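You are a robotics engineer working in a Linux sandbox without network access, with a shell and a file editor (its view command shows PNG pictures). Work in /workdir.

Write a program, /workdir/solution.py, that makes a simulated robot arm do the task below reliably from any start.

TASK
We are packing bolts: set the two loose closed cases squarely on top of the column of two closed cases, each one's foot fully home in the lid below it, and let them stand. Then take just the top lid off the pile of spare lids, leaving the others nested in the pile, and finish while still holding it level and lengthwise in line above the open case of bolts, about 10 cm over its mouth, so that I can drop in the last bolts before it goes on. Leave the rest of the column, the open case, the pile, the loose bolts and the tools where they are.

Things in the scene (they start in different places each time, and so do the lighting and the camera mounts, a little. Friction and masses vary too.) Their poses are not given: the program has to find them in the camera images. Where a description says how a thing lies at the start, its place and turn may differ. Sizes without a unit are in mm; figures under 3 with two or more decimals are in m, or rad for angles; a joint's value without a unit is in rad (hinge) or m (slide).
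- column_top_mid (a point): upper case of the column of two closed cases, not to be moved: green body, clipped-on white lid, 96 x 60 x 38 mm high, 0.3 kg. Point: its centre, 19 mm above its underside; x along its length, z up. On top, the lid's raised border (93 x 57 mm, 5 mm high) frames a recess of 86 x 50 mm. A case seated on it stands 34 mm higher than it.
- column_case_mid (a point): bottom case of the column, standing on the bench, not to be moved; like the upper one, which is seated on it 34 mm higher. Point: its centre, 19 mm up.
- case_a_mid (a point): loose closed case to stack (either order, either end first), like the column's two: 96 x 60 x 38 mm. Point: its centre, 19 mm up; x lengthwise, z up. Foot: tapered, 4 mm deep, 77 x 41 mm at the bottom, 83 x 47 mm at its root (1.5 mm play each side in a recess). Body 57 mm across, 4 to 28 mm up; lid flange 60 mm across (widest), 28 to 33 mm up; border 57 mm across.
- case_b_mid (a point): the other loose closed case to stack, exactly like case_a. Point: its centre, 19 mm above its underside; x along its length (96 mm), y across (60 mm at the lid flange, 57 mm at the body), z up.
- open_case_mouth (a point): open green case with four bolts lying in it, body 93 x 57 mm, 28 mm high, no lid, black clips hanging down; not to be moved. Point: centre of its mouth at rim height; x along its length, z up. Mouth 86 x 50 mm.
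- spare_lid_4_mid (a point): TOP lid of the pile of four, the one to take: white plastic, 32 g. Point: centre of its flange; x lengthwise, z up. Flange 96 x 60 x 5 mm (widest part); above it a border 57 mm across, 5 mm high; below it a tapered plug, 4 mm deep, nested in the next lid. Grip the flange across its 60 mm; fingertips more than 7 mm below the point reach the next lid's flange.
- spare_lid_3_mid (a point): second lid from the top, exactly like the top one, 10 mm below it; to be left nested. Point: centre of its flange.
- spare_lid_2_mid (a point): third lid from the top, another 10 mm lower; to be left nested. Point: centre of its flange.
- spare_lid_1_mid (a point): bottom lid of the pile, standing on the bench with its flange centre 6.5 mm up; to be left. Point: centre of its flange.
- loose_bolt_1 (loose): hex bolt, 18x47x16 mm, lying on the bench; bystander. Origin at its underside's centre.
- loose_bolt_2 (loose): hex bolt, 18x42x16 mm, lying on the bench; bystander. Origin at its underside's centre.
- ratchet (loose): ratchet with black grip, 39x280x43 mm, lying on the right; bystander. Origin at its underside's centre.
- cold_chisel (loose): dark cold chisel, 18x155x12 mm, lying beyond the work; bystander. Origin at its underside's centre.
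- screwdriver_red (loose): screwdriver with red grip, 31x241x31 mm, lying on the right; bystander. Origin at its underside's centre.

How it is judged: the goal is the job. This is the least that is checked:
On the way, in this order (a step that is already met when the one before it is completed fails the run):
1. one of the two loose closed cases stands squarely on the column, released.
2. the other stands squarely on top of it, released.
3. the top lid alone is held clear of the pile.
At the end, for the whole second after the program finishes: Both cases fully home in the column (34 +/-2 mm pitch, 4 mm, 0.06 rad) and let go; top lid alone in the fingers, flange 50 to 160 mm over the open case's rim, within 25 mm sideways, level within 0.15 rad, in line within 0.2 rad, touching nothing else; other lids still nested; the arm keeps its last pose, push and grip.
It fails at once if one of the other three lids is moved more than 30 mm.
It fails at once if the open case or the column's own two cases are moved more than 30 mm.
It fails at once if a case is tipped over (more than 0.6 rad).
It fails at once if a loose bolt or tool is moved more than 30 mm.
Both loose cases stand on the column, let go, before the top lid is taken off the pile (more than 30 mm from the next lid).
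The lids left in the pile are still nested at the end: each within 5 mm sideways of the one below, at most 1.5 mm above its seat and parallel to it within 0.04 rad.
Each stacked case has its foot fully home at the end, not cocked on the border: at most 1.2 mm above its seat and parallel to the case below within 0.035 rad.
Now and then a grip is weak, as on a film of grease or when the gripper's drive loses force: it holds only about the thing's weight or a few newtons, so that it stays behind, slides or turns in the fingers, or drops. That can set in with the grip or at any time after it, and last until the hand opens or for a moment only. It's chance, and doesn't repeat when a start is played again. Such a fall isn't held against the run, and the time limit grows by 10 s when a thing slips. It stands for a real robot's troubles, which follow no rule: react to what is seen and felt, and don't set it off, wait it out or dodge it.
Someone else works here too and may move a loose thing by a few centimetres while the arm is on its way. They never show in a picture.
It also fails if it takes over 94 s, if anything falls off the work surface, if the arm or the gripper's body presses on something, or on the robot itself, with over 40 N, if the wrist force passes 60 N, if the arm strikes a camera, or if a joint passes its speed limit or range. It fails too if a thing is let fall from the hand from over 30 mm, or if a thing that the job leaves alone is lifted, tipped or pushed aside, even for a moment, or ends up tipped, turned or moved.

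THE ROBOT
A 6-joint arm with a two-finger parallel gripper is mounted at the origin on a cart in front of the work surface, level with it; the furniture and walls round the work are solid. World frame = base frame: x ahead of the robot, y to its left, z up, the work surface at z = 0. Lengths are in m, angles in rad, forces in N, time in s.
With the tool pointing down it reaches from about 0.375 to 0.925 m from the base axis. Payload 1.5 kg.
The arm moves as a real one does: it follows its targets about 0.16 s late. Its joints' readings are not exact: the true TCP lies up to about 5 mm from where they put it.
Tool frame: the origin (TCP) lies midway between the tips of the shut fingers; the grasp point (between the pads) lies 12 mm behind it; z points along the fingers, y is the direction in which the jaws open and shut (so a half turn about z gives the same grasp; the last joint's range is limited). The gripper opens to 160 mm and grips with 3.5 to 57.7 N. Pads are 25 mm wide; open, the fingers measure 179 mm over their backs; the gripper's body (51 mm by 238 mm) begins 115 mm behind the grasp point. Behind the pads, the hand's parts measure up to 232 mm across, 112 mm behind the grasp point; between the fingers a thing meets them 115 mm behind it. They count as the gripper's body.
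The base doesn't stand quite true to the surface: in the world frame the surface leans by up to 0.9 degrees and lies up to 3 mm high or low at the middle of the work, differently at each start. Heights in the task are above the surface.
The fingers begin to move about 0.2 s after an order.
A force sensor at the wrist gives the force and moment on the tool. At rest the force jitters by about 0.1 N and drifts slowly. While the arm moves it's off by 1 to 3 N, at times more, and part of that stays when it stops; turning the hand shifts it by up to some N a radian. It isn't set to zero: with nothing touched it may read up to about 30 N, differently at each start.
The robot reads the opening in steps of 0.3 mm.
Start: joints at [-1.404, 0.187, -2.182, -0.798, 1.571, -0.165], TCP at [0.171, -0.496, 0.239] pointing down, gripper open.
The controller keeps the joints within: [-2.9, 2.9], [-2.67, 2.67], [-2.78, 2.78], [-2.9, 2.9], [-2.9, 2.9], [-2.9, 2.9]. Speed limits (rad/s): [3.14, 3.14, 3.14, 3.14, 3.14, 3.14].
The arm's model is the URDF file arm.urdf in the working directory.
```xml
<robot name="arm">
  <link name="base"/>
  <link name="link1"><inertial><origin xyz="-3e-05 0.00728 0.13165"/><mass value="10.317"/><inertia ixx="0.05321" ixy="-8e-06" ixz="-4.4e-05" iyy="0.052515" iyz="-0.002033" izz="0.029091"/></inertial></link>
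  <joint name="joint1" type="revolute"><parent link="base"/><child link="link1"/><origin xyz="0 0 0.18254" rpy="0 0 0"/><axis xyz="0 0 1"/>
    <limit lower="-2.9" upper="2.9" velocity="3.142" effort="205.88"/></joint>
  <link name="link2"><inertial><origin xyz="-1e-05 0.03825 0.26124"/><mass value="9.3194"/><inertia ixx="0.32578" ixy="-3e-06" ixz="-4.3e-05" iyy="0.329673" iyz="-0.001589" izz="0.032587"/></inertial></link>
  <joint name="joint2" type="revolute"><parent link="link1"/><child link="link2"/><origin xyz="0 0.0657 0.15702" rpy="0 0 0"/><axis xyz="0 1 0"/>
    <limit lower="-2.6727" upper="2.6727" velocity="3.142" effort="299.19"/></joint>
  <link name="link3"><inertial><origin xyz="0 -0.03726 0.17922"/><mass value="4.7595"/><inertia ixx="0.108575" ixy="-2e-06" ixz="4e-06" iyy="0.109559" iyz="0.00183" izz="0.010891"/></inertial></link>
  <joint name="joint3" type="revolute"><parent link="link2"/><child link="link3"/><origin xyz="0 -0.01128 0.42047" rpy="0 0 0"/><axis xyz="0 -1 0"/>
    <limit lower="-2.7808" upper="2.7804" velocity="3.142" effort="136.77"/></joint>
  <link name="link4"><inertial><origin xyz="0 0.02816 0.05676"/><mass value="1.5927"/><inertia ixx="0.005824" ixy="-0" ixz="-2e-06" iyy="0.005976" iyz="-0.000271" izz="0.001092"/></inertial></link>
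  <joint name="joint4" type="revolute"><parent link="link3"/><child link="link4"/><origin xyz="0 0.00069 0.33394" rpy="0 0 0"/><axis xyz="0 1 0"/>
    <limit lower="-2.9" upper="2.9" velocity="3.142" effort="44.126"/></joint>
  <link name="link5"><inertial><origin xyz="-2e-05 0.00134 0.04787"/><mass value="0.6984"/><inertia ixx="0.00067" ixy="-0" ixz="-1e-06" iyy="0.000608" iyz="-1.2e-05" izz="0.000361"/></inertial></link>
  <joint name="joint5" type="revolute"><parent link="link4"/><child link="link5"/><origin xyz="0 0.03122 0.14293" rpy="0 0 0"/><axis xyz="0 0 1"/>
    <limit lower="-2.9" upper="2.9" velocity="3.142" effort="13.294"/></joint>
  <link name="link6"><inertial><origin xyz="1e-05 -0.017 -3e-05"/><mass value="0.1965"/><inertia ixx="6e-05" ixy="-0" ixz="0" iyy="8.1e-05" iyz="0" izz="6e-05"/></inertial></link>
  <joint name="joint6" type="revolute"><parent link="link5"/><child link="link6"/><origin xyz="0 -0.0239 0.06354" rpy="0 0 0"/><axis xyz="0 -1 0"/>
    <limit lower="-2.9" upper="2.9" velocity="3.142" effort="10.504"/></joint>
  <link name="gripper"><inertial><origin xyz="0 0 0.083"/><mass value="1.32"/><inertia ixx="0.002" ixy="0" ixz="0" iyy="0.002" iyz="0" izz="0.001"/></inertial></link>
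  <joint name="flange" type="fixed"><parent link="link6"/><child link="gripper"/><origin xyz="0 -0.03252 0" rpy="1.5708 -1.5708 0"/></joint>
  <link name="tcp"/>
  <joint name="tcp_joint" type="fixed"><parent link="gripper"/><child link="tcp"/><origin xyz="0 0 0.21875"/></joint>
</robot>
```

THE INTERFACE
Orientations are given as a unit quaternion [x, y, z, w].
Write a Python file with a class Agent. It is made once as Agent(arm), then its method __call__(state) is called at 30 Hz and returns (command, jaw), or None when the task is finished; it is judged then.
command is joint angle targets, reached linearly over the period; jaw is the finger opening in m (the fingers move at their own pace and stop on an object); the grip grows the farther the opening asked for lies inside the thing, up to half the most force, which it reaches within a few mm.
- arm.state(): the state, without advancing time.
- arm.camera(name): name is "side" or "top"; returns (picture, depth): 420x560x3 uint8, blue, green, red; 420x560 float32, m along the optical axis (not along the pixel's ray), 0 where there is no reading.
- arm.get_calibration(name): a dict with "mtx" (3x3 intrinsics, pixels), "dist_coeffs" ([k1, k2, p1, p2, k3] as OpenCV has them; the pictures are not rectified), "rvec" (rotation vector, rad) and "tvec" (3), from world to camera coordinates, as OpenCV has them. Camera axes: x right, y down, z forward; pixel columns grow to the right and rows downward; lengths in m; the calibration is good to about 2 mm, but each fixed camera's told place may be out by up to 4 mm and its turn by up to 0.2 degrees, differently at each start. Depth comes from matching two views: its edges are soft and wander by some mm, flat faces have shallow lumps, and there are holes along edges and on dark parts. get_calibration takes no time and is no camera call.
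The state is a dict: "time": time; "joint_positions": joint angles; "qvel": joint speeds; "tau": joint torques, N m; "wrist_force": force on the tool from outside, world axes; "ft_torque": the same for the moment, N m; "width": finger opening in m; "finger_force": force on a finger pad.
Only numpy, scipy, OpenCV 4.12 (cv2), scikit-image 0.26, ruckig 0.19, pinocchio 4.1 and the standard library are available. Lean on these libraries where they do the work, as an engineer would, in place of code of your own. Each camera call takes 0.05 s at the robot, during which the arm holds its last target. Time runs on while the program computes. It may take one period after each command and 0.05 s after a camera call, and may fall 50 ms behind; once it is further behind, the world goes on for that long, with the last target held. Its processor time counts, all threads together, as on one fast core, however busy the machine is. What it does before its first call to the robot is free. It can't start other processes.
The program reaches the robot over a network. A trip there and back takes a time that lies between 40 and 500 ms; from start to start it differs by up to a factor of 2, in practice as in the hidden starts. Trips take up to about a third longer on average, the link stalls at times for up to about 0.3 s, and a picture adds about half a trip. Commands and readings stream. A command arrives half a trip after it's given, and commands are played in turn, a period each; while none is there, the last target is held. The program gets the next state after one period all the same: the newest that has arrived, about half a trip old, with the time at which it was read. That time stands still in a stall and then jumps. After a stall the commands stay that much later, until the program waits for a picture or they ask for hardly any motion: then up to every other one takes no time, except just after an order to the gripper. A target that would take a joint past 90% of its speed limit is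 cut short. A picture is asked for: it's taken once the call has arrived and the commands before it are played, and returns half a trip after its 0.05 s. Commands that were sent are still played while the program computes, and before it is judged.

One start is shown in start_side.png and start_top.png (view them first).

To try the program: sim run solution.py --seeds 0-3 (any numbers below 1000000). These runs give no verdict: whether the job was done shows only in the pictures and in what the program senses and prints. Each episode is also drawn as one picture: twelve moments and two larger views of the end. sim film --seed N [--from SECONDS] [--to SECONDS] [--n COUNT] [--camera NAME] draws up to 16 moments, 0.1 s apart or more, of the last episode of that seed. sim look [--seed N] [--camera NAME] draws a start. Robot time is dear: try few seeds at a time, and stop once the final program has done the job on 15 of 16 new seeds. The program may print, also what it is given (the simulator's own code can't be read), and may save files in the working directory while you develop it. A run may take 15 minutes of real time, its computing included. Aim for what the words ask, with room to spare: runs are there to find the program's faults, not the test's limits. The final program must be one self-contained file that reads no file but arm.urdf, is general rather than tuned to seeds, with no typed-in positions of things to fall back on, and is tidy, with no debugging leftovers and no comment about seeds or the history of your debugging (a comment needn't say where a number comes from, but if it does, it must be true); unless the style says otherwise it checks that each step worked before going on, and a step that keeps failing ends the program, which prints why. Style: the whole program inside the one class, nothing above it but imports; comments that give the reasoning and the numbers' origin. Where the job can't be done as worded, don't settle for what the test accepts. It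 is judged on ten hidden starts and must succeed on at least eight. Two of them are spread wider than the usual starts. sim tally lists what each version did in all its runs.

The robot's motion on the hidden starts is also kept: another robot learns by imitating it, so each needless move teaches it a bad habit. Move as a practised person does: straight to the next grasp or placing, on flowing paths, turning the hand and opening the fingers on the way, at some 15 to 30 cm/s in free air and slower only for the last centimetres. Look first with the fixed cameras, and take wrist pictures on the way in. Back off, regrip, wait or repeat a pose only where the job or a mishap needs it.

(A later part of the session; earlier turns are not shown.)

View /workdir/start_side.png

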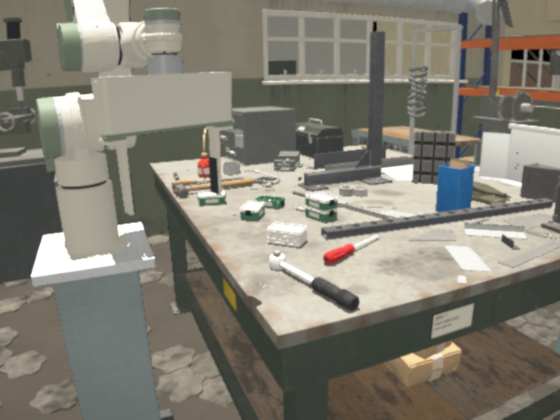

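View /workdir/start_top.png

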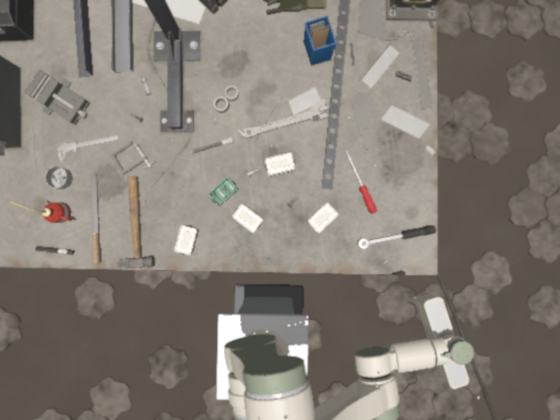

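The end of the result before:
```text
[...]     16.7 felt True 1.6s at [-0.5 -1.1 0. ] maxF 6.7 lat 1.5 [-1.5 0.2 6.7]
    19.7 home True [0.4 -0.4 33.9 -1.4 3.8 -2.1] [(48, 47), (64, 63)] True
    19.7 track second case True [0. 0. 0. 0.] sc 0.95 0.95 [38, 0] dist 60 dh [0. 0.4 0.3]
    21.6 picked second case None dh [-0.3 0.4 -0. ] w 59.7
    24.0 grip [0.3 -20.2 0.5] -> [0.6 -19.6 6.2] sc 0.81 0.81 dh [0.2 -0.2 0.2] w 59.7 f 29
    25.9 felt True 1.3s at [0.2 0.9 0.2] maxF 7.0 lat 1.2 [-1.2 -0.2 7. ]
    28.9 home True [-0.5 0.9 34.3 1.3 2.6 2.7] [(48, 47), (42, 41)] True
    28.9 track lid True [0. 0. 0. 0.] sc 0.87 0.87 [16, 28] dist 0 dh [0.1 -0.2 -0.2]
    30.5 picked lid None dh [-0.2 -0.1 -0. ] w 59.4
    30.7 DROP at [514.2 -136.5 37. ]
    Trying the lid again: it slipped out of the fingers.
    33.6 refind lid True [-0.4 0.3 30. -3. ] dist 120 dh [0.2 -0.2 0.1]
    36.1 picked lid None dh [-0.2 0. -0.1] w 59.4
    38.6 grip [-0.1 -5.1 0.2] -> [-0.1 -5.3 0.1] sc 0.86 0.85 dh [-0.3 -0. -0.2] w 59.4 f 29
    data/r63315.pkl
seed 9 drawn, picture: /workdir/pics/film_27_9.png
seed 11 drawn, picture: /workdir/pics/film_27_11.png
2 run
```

```bash
cd /workdir; python - <<'E'
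exec(open('ed.py').read())
R("cv2.boundingRect(area.astype(np.uint8))\n        crop = np.s_[top:top + height, left:left + width]\n","cv2.boundingRect(\n            cv2.dilate(area.astype(np.uint8), np.ones((41, 41))))\n        crop = np.s_[top:top + height, left:left + width]\n")
R("area=area, arm=arm, known=(depth > 0) & ~arm, plane=plane)","area=area, depth=depth, known=(depth > 0) & ~arm)")
R('''        self.fit([top, side], [self.hand, *self.things.values()], radii)
''','''        self.fit([top, side], [self.hand, *self.things.values()], radii)
        self.stack, self.pile = [self.things["column"]], self.pose(self.things["lid"])

        # Tall things round the work, which the hand must avoid when it steps aside to look.
        tall = (relief.z > 0.06) & (relief.depth > 0)
        spots = (relief.eye + relief.rays[tall] * relief.depth[tall, None])[::4, :2]
        self.clutter = spots[(np.linalg.norm(spots - column, axis=1) > 0.09) & (spots[:, 0] > 0.3)]
''')
R('''        self.stack = [self.things["column"]]
        self.pile = self.pose(self.things["lid"])
''','')
R("self.things, self.stack, self.pile = {}, [], None","self.things, self.stack, self.pile, self.clutter = {}, [], None, None")
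R('''            if not 0.36 < np.linalg.norm(pose[:2]) < 0.84:
''','''            if (not 0.36 < np.linalg.norm(pose[:2]) < 0.84
                    or np.any(np.linalg.norm(self.clutter - pose[:2], axis=1) < 0.13)):
''')
R('''            self.check_grip(views, lid)
            yield
''','''            self.check_grip(views, lid)
            yield
            # A grip that feels weak must show that it holds before the job counts as done.
            yield from self.until(lambda: self.state["finger_force"] > 20 or not self.has_hold(), 1.5)
''')
R('''< 0.012:
                return None
''','''< 0.012:
                height = held[2] + self.LID_FLANGE - self.RIM
                print(f"Done: the lid is held {1000 * height:.0f} mm over the open case, gripped "
                      f"across {1000 * self.state['width']:.1f} mm.")
                return None
''')
R('''        # Being seated fixes''','''        print(f"The {case.name} is home: {1000 * apart[2]:.1f} mm above the one below, "
              f"{1000 * np.abs(apart[:2]).max():.1f} mm off centre.")
        # Being seated fixes''')
R('''            yield from self.let_go(thing)
            if on_border:''','''            print(f"Gripping the {thing.name} again: too {'high' if on_border else 'weak'}.")
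            yield from self.let_go(thing)
            if on_border:''')
save()
E
awk 'length>100{print FILENAME": "FNR}' solution.py; sed -n '215,$p' solution.py | head -420
```

```bash
cd /workdir; sleep 1; sed -n '635,$p' solution.py
```

```text
solution.py: 433
solution.py: 825
solution.py: 831
solution.py: 1119
    def carry(frame, points):
        return points @ frame.rotation.T + frame.translation

    @staticmethod
    def wrap(angle):
        """Things and jaws look the same after a half turn."""
        return (angle + np.pi / 2) % np.pi - np.pi / 2

    @staticmethod
    def twists(axes, centre):
        """World twists of shifts along three axes and of turns about them through a centre."""
        return np.block([[axes, pin.skew(centre) @ axes], [np.zeros((3, 3)), axes]])

    def forward(self, q):
        pin.framesForwardKinematics(self.model, self.data, q)
        return self.data.oMf[self.tcp] * self.FLIP

    def inverse(self, frame, q):
        """Newton steps from q, which keep the arm in its present posture."""
        for _ in range(30):
            error = pin.log6(self.forward(q).actInv(frame)).vector
            if np.abs(error).max() < 1e-6:
                break
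            jac = pin.computeFrameJacobian(self.model, self.data, q, self.tcp, pin.LOCAL)
            step = np.linalg.solve(self.FLIP.action @ jac, error)
            q = q + step * min(1.0, 0.4 / np.abs(step).max())
        return q

    def bench(self):
        height, roll, pitch = self.x[self.BENCH]
        turn = pin.rpy.rpyToMatrix(roll, pitch, 0.0)
        return pin.SE3(turn, self.BENCH_MIDDLE - turn @ self.BENCH_MIDDLE + [0, 0, height])

    def camera_pose(self, name):
        told, error = self.cameras[name].pose, self.x[self.CAMERA[name]]
        return pin.SE3(pin.exp3(error[3:]) @ told.rotation, told.translation + error[:3])

    def locate(self, body, q):
        """World frame of the hand or a thing, and its twist per unit of each filter state."""
        twist = np.zeros((6, len(self.x)))
        if body is self.hand or body.held:
            q = q + self.x[self.JOINTS]
            frame = self.forward(q)
            twist[:, self.JOINTS] = pin.computeFrameJacobian(
                self.model, self.data, q, self.tcp, pin.WORLD)
        else:
            frame = self.bench()
            twist[:, self.BENCH] = self.twists(np.eye(3), self.BENCH_MIDDLE)[:, 2:5]
        if body is not self.hand:
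            pose, axes = self.x[body.slot], frame.rotation
            frame = frame * self.se3(pose)
            own = self.twists(axes, frame.translation)
            own[:, 3:] = own[:, 3:] @ pin.rpy.computeRpyJacobian(pose[3:], pin.WORLD)
            twist[:, body.slot] = own
        return frame, twist

    def parts(self, body, frame, width):
        if body is not self.hand:
            return [(body.shape, frame)]
        return [(self.shapes["body"], frame)] + [
            (self.shapes["finger"], frame * self.se3([0, way * width / 2, 0, 0, 0, turn]))
            for way, turn in ((1, 0), (-1, np.pi))]

    def project(self, name, points):
        """Pixels, their derivatives by the world points, and depths."""
        camera, pose = self.cameras[name], self.camera_pose(name)
        local = self.carry(pose.inverse(), points)
        pixels, jac = cv2.projectPoints(local, np.zeros(3), np.zeros(3), camera.mtx, camera.dist)
        return pixels[:, 0], jac[:, 3:6].reshape(-1, 2, 3) @ pose.rotation.T, local[:, 2]

    @staticmethod
    def read(image, pixels, how=cv2.INTER_LINEAR):
        return cv2.remap(image, pixels.astype(np.float32), None, how,
                         borderMode=cv2.BORDER_REPLICATE)

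    def blocked(self, points, eye, frame, box):
        """Which points a box hides from the eye (slab test)."""
        back = frame.inverse()
        points = self.carry(back, points)
        times = (box[:, None] - points) / (back.act(eye) - points + 1e-12)
        return np.maximum(times.min(0).max(1), 0) < times.max(0).min(1)

    # ---------------------------------------------------------------- the filter

    def assume(self, thing, pose, spread):
        """Forget what was known of a thing's pose and start again from a guess."""
        self.x[thing.slot] = pose
        self.cov[thing.slot, :] = 0
        self.cov[:, thing.slot] = 0
        self.cov[thing.slot, thing.slot] = np.diag(np.square(spread))

    def pose(self, thing):
        return self.x[thing.slot].copy()

    def snap(self, name):
        """A picture, prepared for edge matching, with the arm's readings at that time."""
        picture, depth = self.arm.camera(name)
        self.state = self.arm.state()
        colour = picture.astype(np.float32)
        # Green minus red picks out the cases' bodies against bench, wall and hand alike.
        return SimpleNamespace(
            name=name, grey=cv2.cvtColor(colour, cv2.COLOR_BGR2GRAY),
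            green=np.maximum(colour[..., 1] - colour[..., 2], -15), depth=depth,
            nearest=cv2.erode(np.where(depth > 0, depth, np.float32(9)), np.ones((5, 5))),
            q=np.array(self.state["joint_positions"]), width=self.state["width"])

    def in_sight(self, view, body, points, own=None):
        """Which world points of a body neither a known box nor something nearer hides."""
        eye = self.camera_pose(view.name).translation
        pixels, _, depth = self.project(view.name, points)
        clear = np.all((pixels > 5) & (pixels < [554, 414]), axis=1)
        # Depth is soft and biased, so only what is much nearer counts as in front.
        clear &= self.read(view.nearest, pixels[None], cv2.INTER_NEAREST)[0] > depth - 0.09
        margin = np.array([[-0.003], [0.003]])  # about a pixel of blur
        for other in [self.hand, *self.things.values()]:
            frame = self.locate(other, view.q)[0]
            for index, (shape, place) in enumerate(self.parts(other, frame, view.width)):
                if other is body and own in (None, index):
                    continue
                box = shape.box + margin
                if other is not self.hand and other is not body:
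                    box[0, 2] -= other.below
                clear &= ~self.blocked(points, eye, place, box)
        return clear

    def visible(self, view, body):
        """For each part of a body, the indices of the edge samples that a view shows."""
        eye = self.camera_pose(view.name).translation
        chosen = []
        for index, (shape, frame) in enumerate(
                self.parts(body, self.locate(body, view.q)[0], view.width)):
            ray = frame.actInv(eye) - shape.point
            ray /= np.linalg.norm(ray, axis=1, keepdims=True)
            # A face seen at a grazing angle is too thin to tell its edges apart, except
            # that the silhouette is an edge whichever face it belongs to.
            least = np.where(shape.beyond.any(1), 0, 0.3)
            keep = np.flatnonzero(shape.seen_by[view.name] & ((shape.face * ray).sum(1) > least)
                                  & ((shape.beyond * ray).sum(1) <= 0))
            if len(keep):
                keep = keep[self.in_sight(view, body, self.carry(frame, shape.point[keep]), index)]
            chosen.append(keep)
        return chosen

    def samples(self, view, body, chosen):
        """The chosen samples in the picture; `normal` points to the darker side."""
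        frame, twist = self.locate(body, view.q)
        rows = [np.c_[self.carry(place, shape.point[keep]), shape.along[keep] @ place.rotation.T,
                      shape.out[keep] @ place.rotation.T, shape.sign[keep], shape.green[keep],
                      shape.edge[keep] + 200 * index]
                for index, ((shape, place), keep)
                in enumerate(zip(self.parts(body, frame, view.width), chosen))]
        rows = np.vstack(rows)
        point = rows[:, :3]
        pixel, jac, _ = self.project(view.name, point)
        normal = np.einsum("nij,nj->ni", jac, rows[:, 3:6])[:, ::-1] * [1, -1]
        normal /= np.linalg.norm(normal, axis=1, keepdims=True)
        outward = np.einsum("ni,nij,nj->n", normal, jac, rows[:, 6:9])
        normal *= (np.sign(outward) * rows[:, 9])[:, None]
        twist[:, self.CAMERA[view.name]] -= self.twists(
            np.eye(3), self.camera_pose(view.name).translation)
        return SimpleNamespace(point=point, pixel=pixel, jac=jac, normal=normal, twist=twist,
                               green=rows[:, 10] > 0, edge=rows[:, 11].astype(int))

    def contrast(self, view, found, pixels):
        """The fall in grey or green over one pixel across each sample's edge.

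        It is scaled so that 1 is a clear edge: the green channel has a third of the range.
        """
        fall = np.zeros(pixels.shape[:2], np.float32)
        for rows, image, clear in ((found.green, view.green, 8), (~found.green, view.grey, 20)):
            if rows.any():
                at, half = pixels[rows], found.normal[rows, None] / 2
                fall[rows] = (self.read(image, at - half, cv2.INTER_CUBIC)
                              - self.read(image, at + half, cv2.INTER_CUBIC)) / clear
        return fall

    def match(self, view, body, chosen, radius):
        """How far off each sample's edge lies (px), the derivative of that, and its weight."""
        found = self.samples(view, body, chosen)
        steps = np.arange(-radius - 0.5, radius + 0.6, 0.5)
        fall = self.contrast(view, found,
                             found.pixel[:, None] + steps[:, None] * found.normal[:, None])
        left, mid, right = fall[:, :-2], fall[:, 1:-1], fall[:, 2:]
        peaks = np.where((mid >= left) & (mid > right) & (mid > 0.35), mid, 0)
        best = (np.sqrt(peaks) * np.exp(-0.5 * (steps[1:-1] / radius) ** 2)).argmax(1)
        left, mid, right, peak = (a[np.arange(len(best)), best] for a in (left, mid, right, peaks))
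        offset = steps[best + 1] + 0.25 * (right - left) / np.maximum(2 * mid - left - right, 1e-6)
        pull = np.einsum("ni,nij->nj", found.normal, found.jac)
        jac = np.c_[pull, np.cross(found.point, pull)] @ found.twist
        # Samples of one edge share most of their error (stair steps, model, shading), so a
        # whole edge is trusted to a quarter of a pixel, however long it is.
        count = np.bincount(found.edge)[found.edge]
        weight = np.minimum(peak, 1) / (0.3 ** 2 + count * 0.25 ** 2)
        return np.where(peak > 0, offset, 9.0), jac, weight

    def fit(self, views, bodies, radii=(3, 2, 1.5)):
        """Iterated, outlier-proof filter update.

        Returns, per body and camera, the number of samples in sight and of those matched.
        """
        pairs = [(view, body, self.visible(view, body)) for view in views for body in bodies]
        pairs = [pair for pair in pairs if sum(map(len, pair[2]))]
        tally = {(body.name, view.name): (0, 0) for view in views for body in bodies}
        if not pairs:
            return tally
        prior, information = self.x.copy(), np.linalg.inv(self.cov)
        for radius in radii:
            matches = [self.match(*pair, radius) for pair in pairs]
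            offset, jac, weight = (np.concatenate(part) for part in zip(*matches))
            step = np.zeros_like(prior)
            for scale in np.array([0.8, 0.6, 0.45, 0.35]) * radius:
                trust = weight / (1 + ((offset - jac @ step) / scale) ** 2)
                gained = information + (jac.T * trust) @ jac
                step = np.linalg.solve(gained, jac.T @ (trust * offset)
                                       + information @ (prior - self.x))
            self.x += step
        self.cov = np.linalg.inv(gained)
        for (view, body, _), (offset, jac, _) in zip(pairs, matches):
            tally[body.name, view.name] = len(offset), int(np.sum(np.abs(offset - jac @ step) < 0.8))
        return tally

    def search(self, views, thing, shifts, turns):
        """Try a thing at shifted and turned poses and keep the one with the best edges.

        Returns its score and that of the pose it had, 1 meaning that all edges are clear.
        """
        start, scores = self.pose(thing), np.zeros((len(turns), len(shifts)))
        pairs = [(view, self.visible(view, thing)) for view in views]
        pairs = [(view, chosen) for view, chosen in pairs if len(chosen[0])]
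        for row, turn in zip(scores, turns):
            self.x[thing.slot] = start + np.r_[0, 0, 0, turn]
            for view, chosen in pairs:
                found = self.samples(view, thing, chosen)
                moves = found.jac @ found.twist[:3, thing.slot][:, :3] @ shifts.T
                fall = self.contrast(view, found, found.pixel[:, None] + moves.transpose(0, 2, 1))
                row += np.tanh(np.maximum(fall, 0)).sum(0)
        scores /= max(1, sum(len(chosen[0]) for _, chosen in pairs))
        before = scores[np.abs(turns).sum(1).argmin(), np.abs(shifts).sum(1).argmin()]
        turn, shift = np.unravel_index(scores.argmax(), scores.shape)
        self.x[thing.slot] = start + np.r_[shifts[shift], turns[turn]]
        return scores.max(), before

    @staticmethod
    def grid(*axes):
        return np.array(list(itertools.product(*axes)), float)

    # ---------------------------------------------------------------- finding things

    def relief(self, view):
        """Heights above the bench in the top view, over the part that the arm can reach."""
        pose = self.bench().actInv(self.camera_pose("top"))
        eye = pose.translation.astype(np.float32)
        rays = self.cameras["top"].rays @ pose.rotation.T.astype(np.float32)
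        ground = eye[:2] - rays[..., :2] * (eye[2] / rays[..., 2:])
        reach = np.hypot(ground[..., 0], ground[..., 1])
        area = (reach < 0.95) & (ground[..., 0] > 0.25)
        left, top, width, height = cv2.boundingRect(
            cv2.dilate(area.astype(np.uint8), np.ones((41, 41))))
        crop = np.s_[top:top + height, left:left + width]
        rays, ground, area, depth = rays[crop], ground[crop], area[crop], view.depth[crop]
        z = eye[2] + rays[..., 2] * depth
        # Depth is off by a centimetre or so as a whole: take heights from the bench in it.
        basis = np.dstack([ground, np.ones_like(z)])
        flat = area & (np.abs(z) < 0.04)
        points, heights = basis[flat][::7], z[flat][::7]
        plane = np.array([0, 0, np.median(heights)])
        for limit in (0.012, 0.008, 0.008):
            near = np.abs(heights - points @ plane) < limit
            plane = np.linalg.lstsq(points[near], heights[near], rcond=None)[0]
        z = (z - basis @ plane).astype(np.float32)
        grey = view.grey[crop] / np.median(view.grey[crop][flat])
        green = view.green[crop] - np.median(view.green[crop][flat])
        # Anything higher than the finished column is the arm, which hides what is below.
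        arm = cv2.dilate(((z > 0.17) & (depth > 0)).astype(np.uint8), np.ones((7, 7))) > 0
        return SimpleNamespace(z=z, grey=grey, green=green, eye=eye, rays=rays, ground=ground,
                               area=area, depth=depth, known=(depth > 0) & ~arm)

    def blobs(self, relief, feature, near=None, radius=None):
        """Lid-sized rectangles in a feature map (0 to 1), best first, by a matched filter."""
        where = relief.area
        if near is not None:
            where = where & (np.linalg.norm(relief.ground - near, axis=2) < radius)
        left, top, width, height = cv2.boundingRect(
            cv2.dilate(where.astype(np.uint8), np.ones((41, 41))))
        crop = np.s_[top:top + height, left:left + width]
        signed = np.where(relief.known, 2 * feature - 1, 0)[crop].astype(np.float32)
        row, column = top + height // 2, left + width // 2
        per_pixel = np.stack([relief.ground[row, column + 1], relief.ground[row + 1, column]])
        per_pixel = (per_pixel - relief.ground[row, column]) * (1 - 0.05 / relief.eye[2])
        offsets = np.dstack(np.meshgrid(np.arange(-20, 21), np.arange(-20, 21))) @ per_pixel
        yaws = np.arange(16) * np.pi / 16
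        scores, insides = [], []
        for yaw in yaws:
            local = offsets @ pin.rpy.rpyToMatrix(0, 0, yaw)[:2, :2]
            outside = (np.abs(local) - self.HALF).max(2)
            inside, ring = outside < 0, (outside > 0.002) & (outside < 0.014)
            kernel = (inside / inside.sum() - ring / ring.sum()) / 2
            scores.append(cv2.filter2D(signed, -1, kernel.astype(np.float32)))
            insides.append(outside < -0.006)
        scores = np.array(scores)
        best = np.where(where[crop], scores.max(0), 0)
        best[:20], best[-20:], best[:, :20], best[:, -20:] = 0, 0, 0, 0
        found = []
        while len(found) < 12 and best.max() > 0.25:
            v, u = np.unravel_index(best.argmax(), best.shape)
            turn = scores[:, v, u].argmax()
            patch = np.s_[top + v - 20:top + v + 21, left + u - 20:left + u + 21]
            inside = insides[turn] & relief.known[patch]
            if inside.any():
                height, grey, green = (float(np.median(a[patch][inside]))
                                       for a in (relief.z, relief.grey, relief.green))
                ray = relief.rays[top + v, left + u]
                found.append(SimpleNamespace(
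                    score=best[v, u], yaw=yaws[turn], height=height, grey=grey, green=green,
                    xy=(relief.eye + ray * (height - relief.eye[2]) / ray[2])[:2]))
            cv2.circle(best, (int(u), int(v)), 14, 0, -1)
        return found

    @staticmethod
    def lid_likeness(relief, height):
        """Raised to near a height, and bright. A shadow takes away only the second cue."""
        raised = np.clip((relief.z - height + 0.024) / 0.016, 0, 1)
        white = np.clip((relief.grey - 1.08) / 0.14, 0, 1)
        return 0.65 * raised + 0.35 * white

    def add_thing(self, name, shape, blob, z=0.0):
        """`below` is the height of what it rests on and brings along: a case, or three lids."""
        start = self.BENCH.stop + 6 * self.THINGS.index(name)
        thing = SimpleNamespace(name=name, shape=self.shapes[shape], held=False, below=z,
                                lost=False, felt_home=False, slot=slice(start, start + 6))
        self.things[name] = thing
        self.assume(thing, [*blob.xy, z, 0, 0, blob.yaw], self.STANDING)

    def sharpen(self, views, thing):
        """From the matched filter's few millimetres and 0.1 rad to within the fit's reach."""
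        steps = np.arange(-4, 5) * 0.002
        turns = self.grid([0], [0], np.arange(-3, 4) * 0.06)
        return self.search(views, thing, self.grid(steps, steps, [0]), turns)[0]

    def greenness(self, side, thing):
        """From +1 for green walls, beside label and clips, to -1 for white; 0 if hidden."""
        frame = self.locate(thing, side.q)[0]
        eye = frame.actInv(self.camera_pose("side").translation)
        points = self.carry(frame, np.array(
            [c + way * (half - 0.010) * t + [0, 0, z]
             for _, c, n, t, half in self.walls(self.HALF_BODY)
             if n @ eye > 0.4 * np.linalg.norm(eye)
             for way in (-1, 1) for z in (0.011, 0.016, 0.021)]))
        greens = self.read(side.green, self.project("side", points)[0][None])[0]
        votes = np.where(greens > 12, 1, -1)[self.in_sight(side, thing, points)]
        return votes.sum() / (len(votes) + 1)

    def survey(self, top, side):
        """Find the five things and tell them apart."""
        relief = self.relief(top)
        lids = [blob for blob in self.blobs(relief, self.lid_likeness(relief, 0.035))
                if 0.022 < blob.height < 0.09 and blob.grey > 0.75 and abs(blob.green) < 15][:4]
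        green = cv2.morphologyEx(np.clip((relief.green - 8) / 12, 0, 1), cv2.MORPH_CLOSE,
                                 np.ones((5, 5)))
        tubs = [blob for blob in self.blobs(relief, green) if blob.height < 0.04]
        if len(lids) < 4 or not tubs or max(blob.height for blob in lids) < 0.053:
            raise RuntimeError("the column, two cases, the pile and the open case "
                               "are not all to be seen")
        lids.sort(key=lambda blob: blob.height)
        self.add_thing("column", "case", lids.pop(), self.PITCH)
        self.add_thing("open case", "tub", tubs[0])
        names = ("first case", "second case", "lid")
        for name, blob in zip(names, lids):
            self.add_thing(name, "case", blob)
        for thing in self.things.values():
            self.sharpen([top], thing)
        for name, blob in zip(names, lids):
            blob.xy, blob.yaw = self.pose(self.things[name])[:2], self.pose(self.things[name])[5]

        # The pile is the one whose walls aren't green. Where the side camera can't see the
        # walls, its 6 mm of extra height decides. A trial fit lines the cameras up for this.
        untried, radii = (self.x.copy(), self.cov.copy()), (4, 4, 3, 2, 1.5)
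        self.fit([top, side], list(self.things.values()), radii[:3])
        evidence = [blob.height / 0.02 - self.greenness(side, self.things[name])
                    for name, blob in zip(names, lids)]
        self.x, self.cov = untried
        self.add_thing("lid", "lid", lids.pop(int(np.argmax(evidence))), 3 * self.LID_PITCH)

        # Both cases go to the same place, so the shortest way begins with this one.
        start, column = self.forward(side.q).translation[:2], self.pose(self.things["column"])[:2]
        lids.sort(key=lambda b: np.linalg.norm(b.xy - start) - np.linalg.norm(b.xy - column))
        for name, blob in zip(names, lids):
            self.add_thing(name, "case", blob)
        self.fit([top, side], [self.hand, *self.things.values()], radii)
        self.stack, self.pile = [self.things["column"]], self.pose(self.things["lid"])

        # Tall things round the work, which the hand must avoid when it steps aside to look.
        tall = (relief.z > 0.06) & (relief.depth > 0)
        spots = (relief.eye + relief.rays[tall] * relief.depth[tall, None])[::4, :2]
        self.clutter = spots[(np.linalg.norm(spots - column, axis=1) > 0.09) & (spots[:, 0] > 0.3)]

    def look(self, *names):
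        """Pictures with the arm at rest, and the hand fitted in them."""
        views = [self.snap(name) for name in names or self.CAMERA]
        self.fit_hand(views)
        return views

    def fit_hand(self, views):
        # The arm's error needn't be the same in every posture: let it wander between looks.
        self.cov[self.JOINTS, self.JOINTS] += np.eye(6) * 0.0005 ** 2
        self.fit(views, [self.hand])

    def in_view(self, views, thing):
        """Whether enough of a thing shows to place it: half its lid, or most of a wall."""
        need = {"top": 24, "side": 40}
        return any(len(self.visible(view, thing)[0]) >= need[view.name] for view in views)

    def measure(self, views, thing, spread):
        """Fit a thing afresh from a rough pose. Returns whether the pictures bear it out."""
        self.assume(thing, self.pose(thing), spread)
        self.sharpen(views, thing)
        seen, matched = np.sum(list(self.fit(views, [thing]).values()), axis=0)
        return self.in_view(views, thing) and matched > 0.6 * seen

    def track(self, views, thing):
```

```text
        """The last look before a grasp: someone may have moved the thing a few centimetres."""
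        old = self.x.copy(), self.cov.copy()
        shows = self.in_view(views, thing)
        steps = np.arange(-15, 16) * 0.003
        best, unmoved = self.search(views, thing, self.grid(steps, steps, [0]),
                                    self.grid([0], [0], np.arange(-2, 3) * 0.1))
        if thing.name == "lid":
            # White on a pale bench, in the hand's shadow, the pile may show hardly any edges.
            # It isn't expected to move, so only a clear sign of that calls for a better look.
            self.x = old[0]
            return best < 0.65 or unmoved > best - 0.3
        if shows and unmoved > max(0.5, 0.8 * best):
            # The first picture, without the hand and its shadow, remains the better one.
            self.x = old[0]
            return True
        if best > 0.55 and self.measure(views, thing, self.STANDING):
            return True
        self.x, self.cov = old
        return False

    def refind(self, views, thing):
        """Search the top view round the place where a thing was last known to be."""
        relief, place, lid = self.relief(views[0]), self.pose(thing)[:2], thing.name == "lid"
        # A single lid hardly shows in depth, so it is found by being white.
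        feature = (np.clip((relief.grey - 1.08) / 0.14, 0, 1) if lid
                   else self.lid_likeness(relief, 0.035))
        options = []
        for blob in self.blobs(relief, feature, place, 0.25):  # it may skid after a fall
            if blob.height < (0.004 if lid else 0.022) or blob.grey < 0.7 or abs(blob.green) > 15:
                continue
            # Depth reads the recess, 5 mm below the top; it is good to a few millimetres.
            z, spread = blob.height - (thing.shape.box[1, 2] - 0.005), self.ANYHOW
            others = [other for other in self.things.values() if other is not thing
                      and np.linalg.norm(self.pose(other)[:2] - blob.xy) < 0.045]
            away = np.linalg.norm(blob.xy - place)
            if any(z < self.top_of(other) - 0.010 or away > 0.08 for other in others):
                continue  # it is that other thing, not something lying on it
            score = blob.score - away
            if self.stack[-1] in others:
                z = self.top_of(self.stack[-1]) - 0.004
            elif np.linalg.norm(blob.xy - self.pile[:2]) < 0.012 and lid:
                if z < 0.024 or np.linalg.norm(place - self.pile[:2]) > 0.1:
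                    continue  # only the three lids that are to stay
                # Depth may misjudge the pile's height, so any other lid comes first.
                z, spread, score = self.pile[2], self.STANDING, score - 0.4
            elif z < 0.007:
                z, spread = 0.0, self.STANDING
            options.append((score, [*blob.xy, z, 0, 0, blob.yaw], spread))
        old = self.x.copy(), self.cov.copy()
        for _, pose, spread in sorted(options, key=lambda option: -option[0])[:3]:
            self.x[thing.slot] = pose
            self.sharpen(views[:1], thing)
            if self.measure(views, thing, spread) and self.in_view(views[:1], thing):
                thing.lost = False
                return True
            self.x, self.cov = old[0].copy(), old[1].copy()
        return False

    def check_grip(self, views, thing):
        """Measure how a thing sits in the fingers: it may have slid or turned about the pads."""
        before = self.pose(thing)
        shifts = self.grid(np.arange(-8, 9) * 0.002, [0], np.arange(-9, 4) * 0.002)
        best, unmoved = self.search(views, thing, shifts,
                                    self.grid([0], np.arange(-6, 7) * 0.08, [0]))
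        if best > 0.5 and unmoved < 0.7 * best:
            self.assume(thing, self.pose(thing), self.SLIPPED)
        else:
            self.x[thing.slot] = before
        self.fit(views, [thing], (2, 1.5, 1.5))

    def is_home(self, views):
        """Whether the top case of the column stands squarely in the lid below it."""
        case, under = self.stack[-1], self.stack[-2]
        # The play is 1.5 mm and the foot is out of the recess at 4.5 mm. The measurement is
        # good to a millimetre, so a case that was felt to go home gets the benefit of it.
        # A case cocked on the border stands 2 mm high and leans by 0.05 rad or more.
        if case.felt_home:
            self.assume(case, self.pose(case), [0.003, 0.003, 0.0008, 0.01, 0.01, 0.03])
            seen, matched = np.sum(list(self.fit(views, [case]).values()), axis=0)
            fits, limit = seen < 20 or matched > seen / 2, 0.0040
        else:
            spread = [0.005, 0.005, 0.002, 0.02, 0.02, 0.06]
            fits, limit = self.measure(views, case, spread), 0.0028
        apart = self.six(self.se3(self.pose(under)).actInv(self.se3(self.pose(case))))
        if (not fits or np.abs(apart[:2]).max() > limit or abs(self.wrap(apart[5])) > 0.06
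                or apart[2] > self.PITCH + 0.0015 or np.abs(apart[3:5]).max() > 0.028):
            return False
        print(f"The {case.name} is home: {1000 * apart[2]:.1f} mm above the one below, "
              f"{1000 * np.abs(apart[:2]).max():.1f} mm off centre.")
        # Being seated fixes its height and tilt, and keeps it within the play.
        rows = np.zeros((5, len(self.x)))
        rows[:, case.slot], rows[:, under.slot] = np.eye(6)[:5], -np.eye(6)[:5]
        noise = np.diag(np.square([0.001, 0.001, 0.0002, 0.002, 0.002]))
        gain = self.cov @ rows.T @ np.linalg.inv(rows @ self.cov @ rows.T + noise)
        self.x += gain @ ([0, 0, self.PITCH, 0, 0] - rows @ self.x)
        self.cov -= gain @ rows @ self.cov
        return True

    # ---------------------------------------------------------------- planning

    OPENING = 0.078    # 9 mm each side of a flange: room for error, yet clear of neighbours
    SHUT = 0.045       # far enough inside a flange for the full grip
    CLEARANCE = 0.022  # over whatever is passed, and more than a case can slide down the pads

    def top_of(self, thing):
        return self.pose(thing)[2] + thing.shape.box[1, 2]

    def posture(self, pose):
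        """Joint readings that put the hand truly at a pose in the bench's frame."""
        # With the hand down, joint 1 follows the bearing and the hand's yaw is q1 - q6.
        q = self.q.copy()
        swing = np.arctan2(pose[1], pose[0]) - np.arctan2(self.target[1], self.target[0])
        q[0] += swing
        q[5] += swing - (pose[5] - self.target[5])
        return self.inverse(self.bench() * self.se3(pose), q) - self.x[self.JOINTS]

    def unwound(self, frame, yaw):
        pose = self.six(frame)
        pose[5] = yaw + (pose[5] - yaw + np.pi) % (2 * np.pi) - np.pi
        return pose

    def hand_pose(self, q):
        """The hand's true pose in the bench's frame for some joint readings."""
        return self.unwound(self.bench().actInv(self.locate(self.hand, q)[0]), self.target[5])

    def hand_for(self, pose, grip=(0,) * 6):
        """The hand's pose that brings a thing held at `grip` to `pose`, either end first.

        The smaller turn is taken unless it winds joint 6 up towards its limit.
        """
        options = []
        for turns in (-1, 0, 1):
            yaw = self.target[5] + self.wrap(pose[5] - self.target[5]) + turns * np.pi
            hand = self.unwound(self.se3([*pose[:3], 0, 0, yaw]) * self.se3(grip).inverse(), yaw)
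            wound = abs(self.posture(hand)[5])
            options.append((abs(yaw - self.target[5]) + 0.3 * wound + 10 * (wound > 2.6), hand))
        return min(options, key=lambda option: option[0])[1]

    @staticmethod
    def overlap(a, half_a, b, half_b):
        """Whether two rectangles at the poses a and b overlap, seen from above."""
        a, b = ((tuple(1000 * pose[:2]), tuple(2000 * np.array(half)), np.degrees(pose[5]))
                for pose, half in ((a, half_a), (b, half_b)))
        return cv2.rotatedRectangleIntersection(a, b)[0] != cv2.INTERSECT_NONE

    def safe_height(self, pose):
        """The lowest the TCP may pass over a place, with whatever hangs in the fingers."""
        things = self.things.values()
        # Fingers and load lie within 50 mm of the TCP both ways; 20 mm is kept round that.
        tops = [self.top_of(thing) for thing in things if not thing.held
                and self.overlap(pose, (0.07, 0.07), self.pose(thing), self.HALF)]
        hang = [-self.pose(thing)[2] for thing in things if thing.held]
        return max([self.TOOLS, *tops]) + max([0, *hang]) + self.CLEARANCE

    def route(self, goal):
        """Legs (end pose, top speed, bow): up, across on the lowest clear slope, and down."""
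        start = self.hand_pose(self.q)
        share = np.linspace(0, 1, 21)
        line = start + share[:, None] * (goal - start)
        # A straight line can pass nearer to the base than the arm reaches: bow it outward.
        radius = np.linalg.norm(line[:, :2], axis=1)
        lack = max(0, min(0.38, radius[0], radius[-1]) - radius.min())
        bow = np.r_[lack * line[10, :2] / radius[10], 0, 0, 0, 0]
        line += 4 * (share * (1 - share))[:, None] * bow
        need = np.array([self.safe_height(pose) for pose in line])
        firsts = np.linspace(max(start[2], need[0]), max(start[2], need.max()), 12)
        lasts = ((need[1:] - firsts[:, None] * (1 - share[1:])) / share[1:]).max(1)
        lasts = np.maximum(lasts, goal[2])
        best = np.argmin(firsts + lasts)
        up, over = start.copy(), goal.copy()
        up[2], over[2] = firsts[best], lasts[best]
        legs = [(up, 0.25, 0)] if up[2] > start[2] + 0.004 else []
        if over[2] < goal[2] + 0.004:
            return legs + [(goal, 0.28, bow)]
        return legs + [(over, 0.28, bow), (goal, 0.12, 0)]

    def free_grasp(self, thing, centred):
        """The grasp, shifted lengthwise if a thing has come to lie close to a neighbour."""
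        neighbours = [(self.pose(other), self.top_of(other))
                      for other in self.things.values() if other is not thing]
        neighbours.append((self.pile, 0.034))  # the three lids that stay
        # Each open finger, and the gripper's body, which begins 124 mm above their tips:
        # place across the jaws, height, half size. All have a millimetre or more to spare.
        finger = self.OPENING / 2 + 0.0045
        parts = ((finger, -0.003, (0.014, 0.006)), (-finger, -0.003, (0.014, 0.006)),
                 (0, 0.120, (0.032, 0.122)))
        for shift in (0, 0.012, -0.012, 0.024, -0.024):
            def place(across):
                return np.r_[self.se3(centred).act(np.array([shift, across, 0])), centred[3:]]

            if not any(centred[2] + above < top and self.overlap(place(across), half, pose, self.HALF)
                       for across, above, half in parts for pose, top in neighbours):
                return place(0)
        raise RuntimeError(f"there is no room for the hand round the {thing.name}")

    def hidden(self, q, thing, margin):
        """The share of a thing and a margin that the arm, as a string of balls, hides from above."""
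        hand = self.forward(q)
        joints = [self.data.oMi[i].translation.copy() for i in range(2, 7)]
        balls = [np.c_[np.linspace(a, b, 8), np.full(8, radius)]
                 for a, b, radius in zip(joints, joints[1:], (0.075, 0.06, 0.042, 0.04))]
        body = self.grid([0], np.linspace(-0.095, 0.095, 7), [0.14, 0.21])
        fingers = self.grid([0], [-0.045, 0.045], [0.01, 0.05, 0.09])
        balls += [np.c_[self.carry(hand, points), np.full(len(points), radius)]
                  for points, radius in ((body, 0.033), (fingers, 0.015))]
        balls = np.vstack(balls)
        steps = np.linspace(-1, 1, 4)
        spots = self.grid(steps, steps, [1]) * [*self.HALF + margin, thing.shape.box[1, 2]]
        eye = self.camera_pose("top").translation
        rays = self.carry(self.bench() * self.se3(self.pose(thing)), spots) - eye
        rays /= np.linalg.norm(rays, axis=1, keepdims=True)
        centres = balls[:, :3] - eye
        miss = (centres ** 2).sum(1) - (rays @ centres.T) ** 2
        return np.mean((miss < balls[:, 3] ** 2).any(1))

    def lookout(self, thing, wanted, misses):
        """Where to stop and look on the way to a thing: right above it, if that will do.

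        Otherwise as near to it as leaves the `wanted` things open to the top camera. The
        more often a lost thing was missed, the more room is left round its likely place.
        """
        grasp, start = self.hand_for(self.pose(thing)), self.hand_pose(self.q)
        grasp[2] = self.safe_height(grasp)
        side = SimpleNamespace(name="side", q=self.posture(grasp), width=self.OPENING,
                               nearest=np.full((420, 560), 9, np.float32))
        if thing.name != "lid" and not self.in_view([side], thing) and thing not in wanted:
            wanted = wanted + [thing]  # another thing hides it from the side
        if not wanted:
            return grasp
        bearing = np.arctan2(*(start - grasp)[1::-1])
        offsets = [radius * np.array([np.cos(angle), np.sin(angle)])
                   for radius in 0.06 * (misses + thing.lost) + np.arange(7) * 0.03
                   for angle in bearing + np.arange(12 if radius else 1) * np.pi / 6]

        def detour(offset):
            return np.linalg.norm(grasp[:2] + offset - start[:2]) + 2 * np.linalg.norm(offset)

        best, best_cost = None, np.inf
        for offset in sorted(offsets, key=detour):
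            pose = grasp + np.r_[offset, 0, 0, 0, 0]
            if detour(offset) > best_cost:
                break
            if (not 0.36 < np.linalg.norm(pose[:2]) < 0.84
                    or np.any(np.linalg.norm(self.clutter - pose[:2], axis=1) < 0.13)):
                continue
            pose[2] = self.safe_height(pose)
            q = self.posture(pose)
            cost = detour(offset) + pose[2]
            for other in wanted:
                if other.lost:
                    cost += 2 * self.hidden(q, other, 0.025 + 0.04 * misses)
                else:  # 12 mm for blur and a nudge; most of the outline is enough to fit it
                    cost += max(0, self.hidden(q, other, 0.012) - 0.2)
            if cost < best_cost:
                best, best_cost = pose, cost
        if best is None:
            raise RuntimeError(f"the {thing.name} is out of reach")
        return best

    # ---------------------------------------------------------------- moving

    def command(self, target):
        self.target = target
        self.q = self.inverse(self.se3(target), self.q)

    def move(self, legs, keep=lambda: True):
        """Run jerk-limited legs, each begun before the last has ended, so that they flow.

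        At this jerk an overlap of 0.5 s rounds a corner by 8 mm. As soon as `keep` fails,
        the arm brakes and False is returned.
        """
        origin = last = self.target
        plan, end, lead = [], 0.0, 0.0
        for pose, speed, bow in legs:
            goal = self.unwound(self.forward(self.posture(pose)), pose[5])
            # A turn counts as an arc of 0.2 m radius, which keeps it under 1.4 rad/s.
            length = max(np.linalg.norm((goal - last)[:3]),
                         0.2 * np.linalg.norm((goal - last)[3:]), 1e-4)
            wish, profile = ruckig.InputParameter(1), ruckig.Trajectory(1)
            wish.current_position, wish.target_position = [0.0], [length]
            wish.max_velocity, wish.max_acceleration, wish.max_jerk = [speed], [0.7], [3.0]
            ruckig.Ruckig(1).calculate(wish, profile)
            begin = end - min(lead, 0.65 * profile.duration)
            end, lead = begin + profile.duration, min(0.5, 0.65 * profile.duration)
            plan.append((begin, profile, length, goal - last, bow))
            last = goal
        clock, pace, braking = 0.0, 1.0, False
        while clock < end and pace > 0:
            braking = braking or not keep()
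            pace -= braking * self.DT / 0.3
            clock += max(pace, 0) * self.DT
            target = origin
            for begin, profile, length, change, bow in plan:
                share = profile.at_time(np.clip(clock - begin, 0, profile.duration))[0][0] / length
                target = target + share * change + 4 * share * (1 - share) * bow
            self.command(target)
            yield
        return not braking

    def until(self, done, timeout):
        for _ in range(round(timeout / self.DT)):
            if done():
                return True
            yield
        return done()

    def settle(self, within=0.002):
        def arrived():
            lag = self.unwound(self.forward(np.array(self.state["joint_positions"])),
                               self.target[5]) - self.target
            return np.linalg.norm(lag * [1, 1, 1, 0, 0, 0.1]) < within

        return (yield from self.until(arrived, 1.5))

    def has_hold(self):
        """Flange (60 mm) or border (57 mm) is between the pads; empty, they shut further."""
        return 0.053 < self.state["width"] < 0.063

    def has_flange(self):
        return self.has_hold() and self.state["width"] > 0.0583

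    def let_go(self, thing):
        """Open the fingers. A thing that was in them is taken to be where the hand had it."""
        if thing.held:
            hand = self.hand_pose(np.array(self.state["joint_positions"]))
            pose = self.six(self.se3(hand) * self.se3(self.pose(thing)))
            thing.held, pose[3:5] = False, 0
            self.assume(thing, pose, self.ANYHOW)
        self.jaw = self.OPENING
        yield
        if not (yield from self.until(lambda: self.state["width"] > 0.068, 2.0)):
            raise RuntimeError("the fingers don't open")

    def lose(self, thing):
        """A thing has slipped out: it will lie about below the place where it was last felt."""
        pose = self.hand_pose(self.last_hold)
        yield from self.let_go(thing)
        under = [self.top_of(other) for other in self.stack
                 if self.overlap(pose, self.HALF, self.pose(other), self.HALF)]
        self.assume(thing, [*pose[:2], max([0, *under]), 0, 0, pose[5]], self.ANYHOW)
        thing.lost, self.shaken = True, self.shaken or bool(under)
        return "it slipped out of the fingers"

    # ---------------------------------------------------------------- the job
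    # Each step returns None if it worked, or else what went wrong.

    def pick(self, thing):
        # On a case the grasp point, 12 mm up the pads, meets the middle of the flange. On the
        # lid the tips go to its flange's lower edge, 4.5 mm above where they'd meet the next.
        # Touching the pile showed the tips to be 1 mm lower than the cameras put them.
        lid = thing.name == "lid"
        tips = (self.LID_FLANGE - 0.0025 if lid else 0.0185) + 0.001
        goal = self.free_grasp(thing, self.hand_for(self.pose(thing) + [0, 0, tips, 0, 0, 0]))
        yield from self.move(self.route(goal))
        yield from self.settle(0.001 if lid else 0.003)
        for attempt in range(3):
            if lid:  # close gently, so that a finger that comes first doesn't knock the pile
                for self.jaw in np.linspace(0.070, 0.058, 8):
                    yield
            self.jaw = self.SHUT
            yield
            top = self.snap("top")
            yield from self.until(
                lambda: self.state["finger_force"] > 20 or self.state["width"] < 0.053, 1.0)
            self.fit_hand([top, self.snap("side")])
            yield from self.until(lambda: self.state["finger_force"] < 20, 0.1)  # is it steady?
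            firm, on_border = self.state["finger_force"] > 20, not self.has_flange()
            if not self.has_hold() or not on_border and (firm or attempt == 2):
                break
            # Too high a grip, or a feeble one, is better mended before lifting than after.
            # One that stays feeble is tried all the same: the lift will show if it holds.
            print(f"Gripping the {thing.name} again: too {'high' if on_border else 'weak'}.")
            yield from self.let_go(thing)
            if on_border:
                goal[2] -= 0.003
                yield from self.move([(goal, 0.03, 0)])
                yield from self.settle(0.001)
        else:
            return "the fingers don't meet its flange"
        if not self.has_hold():
            yield from self.let_go(thing)
            thing.lost = True
            return "the fingers missed it"

        # The pads have centred and squared it; lengthwise and in height it is as it stood.
        hand = self.hand_pose(np.array(self.state["joint_positions"]))
        pose = self.pose(thing)
        turned = np.pi * round((hand[5] - pose[5]) / np.pi)
        grip = self.six(self.se3(hand).actInv(self.se3(pose) * self.se3([0] * 5 + [turned])))
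        thing.held, thing.below = True, 0.0
        self.assume(thing, grip * [1, 0, 1, 0, 1, 0], [0.0008, 0.0003, 0.0007, 0.005, 0.01, 0.005])
        return None

    def seat_pose(self, case, above):
        under = self.pose(self.stack[-1])
        return self.hand_for(under + [0, 0, self.PITCH + above, 0, 0, 0], self.pose(case))

    def feel_home(self, tare, gap):
        """Lower the foot into the recess, giving way to the sideways push of its taper.

        The arm yields about 1 mm to 5 N and is felt a quarter of a second late, which sets
        the speeds and gains. Home is where the push is firm and straight up; it is expected
        `gap` lower down. Returns whether it was felt.
        """
        press, force, touched, calm = 5.0, np.zeros(3), False, 0
        seat = self.target[2] - gap
        for _ in range(round(8 / self.DT)):
            force += 0.5 * (np.array(self.state["wrist_force"]) - tare - force)
            sideways = np.linalg.norm(force[:2])
            target = self.target.copy()
            if not touched and force[2] > 1.8:
                # Take back the lead that the target has over the arm.
                touched = True
                now = self.forward(np.array(self.state["joint_positions"])).translation
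                target[2] = max(target[2], now[2] - 0.0003)
            if touched:
                # Press less while the taper pushes, or the column would slide. The last
                # 0.3 N sideways is within the sensor's error.
                target[:2] += 0.0011 * self.DT * force[:2] * max(0, 1 - 0.3 / (sideways + 1e-9))
                target[2] += 0.0006 * self.DT * (force[2] + 1.5 * sideways - press)
            else:
                target[2] -= (0.008 if target[2] > seat - 0.0003 else 0.003) * self.DT
            calm = calm + 1 if force[2] > 3.0 and sideways < 0.27 * force[2] else 0
            if calm >= 4:
                return True
            if target[2] < seat - 0.009 or not self.has_hold():
                break
            self.command(target)
            yield
        return False

    def stack_up(self, case):
        # Aim from 15 mm above the seat. Should the case slip there, it falls no further than
        # the pads reach, so the fingers can't shut over it and be driven down on to it.
        aim, gap = 0.015, 0.007
        if not (yield from self.move(self.route(self.seat_pose(case, aim)), self.has_flange)):
            if self.has_hold():  # it has slid down and hangs by its border
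                self.assume(case, self.pose(case) - [0, 0, 0.016, 0, 0, 0], self.SLIPPED)
                yield from self.move(self.route(self.seat_pose(case, aim)), self.has_hold)
        yield from self.settle()
        if not self.has_hold():
            return (yield from self.lose(case))
        views = self.look()
        self.check_grip(views, case)
        if self.shaken:
            under = self.stack[-1]
            self.cov[under.slot, under.slot] += np.diag([0.003, 0.003, 0, 0, 0, 0.03]) ** 2
            self.fit(views, [under])
            self.shaken = False
        forces = []
        for _ in range(3):
            yield
            forces.append(self.state["wrist_force"])
        # Line up first if there is much to correct, and stop 3 mm short of the border.
        near, legs = self.seat_pose(case, gap), []
        if np.linalg.norm((near - self.hand_pose(self.q)) * [1, 1, 0, 0.05, 0.05, 0.05]) > 0.004:
            legs.append((self.seat_pose(case, aim), 0.1, 0))
        yield from self.move(legs + [(near, 0.08, 0)], self.has_hold)
        firm = yield from self.feel_home(np.mean(forces, axis=0), gap)
        if not self.has_hold():
            return (yield from self.lose(case))
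        seat = self.pose(self.stack[-1])[2] + self.PITCH
        yield from self.let_go(case)
        case.felt_home = firm and self.pose(case)[2] < seat + 0.002  # the border is 4 mm up
        self.x[case.slot][2] = seat
        self.stack.append(case)
        return None

    def present(self, lid):
        """Hold the lid 10 cm over the open case, or just above the column if that is close."""
        pose = self.pose(self.things["open case"])
        pose[2] += self.RIM + 0.10 - self.LID_FLANGE
        column = self.stack[-1]
        if self.overlap(pose, (0.060, 0.052), self.pose(column), self.HALF):
            pose[2] = max(pose[2], self.top_of(column) + 0.008)
        for _ in range(3):
            goal = self.hand_for(pose, self.pose(lid))
            if not (yield from self.move(self.route(goal), self.has_hold)):
                return (yield from self.lose(lid))
            yield from self.settle()
            views = self.look()
            self.check_grip(views, lid)
            yield
            # A grip that feels weak must show that it holds before the job counts as done.
            yield from self.until(lambda: self.state["finger_force"] > 20 or not self.has_hold(), 1.5)
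            if not self.has_hold():
                return (yield from self.lose(lid))
            held = self.six(self.se3(self.hand_pose(self.q)) * self.se3(self.pose(lid)))
            if np.hypot(*held[3:5]) < 0.08 and np.linalg.norm(held[:3] - pose[:3]) < 0.012:
                height = held[2] + self.LID_FLANGE - self.RIM
                print(f"Done: the lid is held {1000 * height:.0f} mm over the open case, gripped "
                      f"across {1000 * self.state['width']:.1f} mm.")
                return None
        raise RuntimeError("the lid won't stay level in the fingers")

    def job(self):
        self.survey(self.snap("top"), self.snap("side"))
        self.jaw = self.OPENING
        queue = [self.things[name] for name in ("first case", "second case", "lid")]
        setbacks = dict.fromkeys(self.THINGS, 0)

        def setback(thing, trouble):
            setbacks[thing.name] += 1
            if setbacks[thing.name] > 5:
                raise RuntimeError(f"the {thing.name} keeps failing: {trouble}")
            print(f"Trying the {thing.name} again: {trouble}.")

        placed, misses = None, 0
        while queue:
            # One short stop on the way in serves to check on the next thing, and on the case
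            # just put down, which the hand hid until now.
            thing = queue[0]
            wanted = [thing] if thing.lost else []
            if placed is not None and not placed.felt_home:
                wanted.append(placed)
            yield from self.move(self.route(self.lookout(thing, wanted, misses)))
            yield from self.settle()
            views = self.look()

            if placed is not None and not self.is_home(views):
                if placed.felt_home and not self.in_view(views[:1], placed):
                    placed.felt_home = False  # feel and side view disagree: look from above
                    continue
                thing = self.stack.pop()
                queue.insert(0, thing)
                setback(thing, "it is not home in the lid below")
                self.shaken = True
                found = self.in_view(views, thing)
            else:
                found = (self.refind if thing.lost else self.track)(views, thing)
            placed = None
            if not found:
                misses += thing.lost
                thing.lost = True
                setback(thing, "it is not to be seen upright where it was")
                continue

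            misses = 0
            deliver = self.present if thing.name == "lid" else self.stack_up
            trouble = (yield from self.pick(thing)) or (yield from deliver(thing))
            if trouble:
                setback(thing, trouble)
            else:
                placed = queue.pop(0)

    def __call__(self, state):
        self.state = state
        if self.q is None:
            self.q = np.array(state["joint_positions"], float)
            self.target = self.six(self.forward(self.q))
        if self.has_hold():
            self.last_hold = np.array(state["joint_positions"])
        try:
            next(self.script)
        except StopIteration:
            return None
        except RuntimeError as reason:
            print(f"Stopped: {reason}.")
            return None
        return self.q, float(self.jaw)
```

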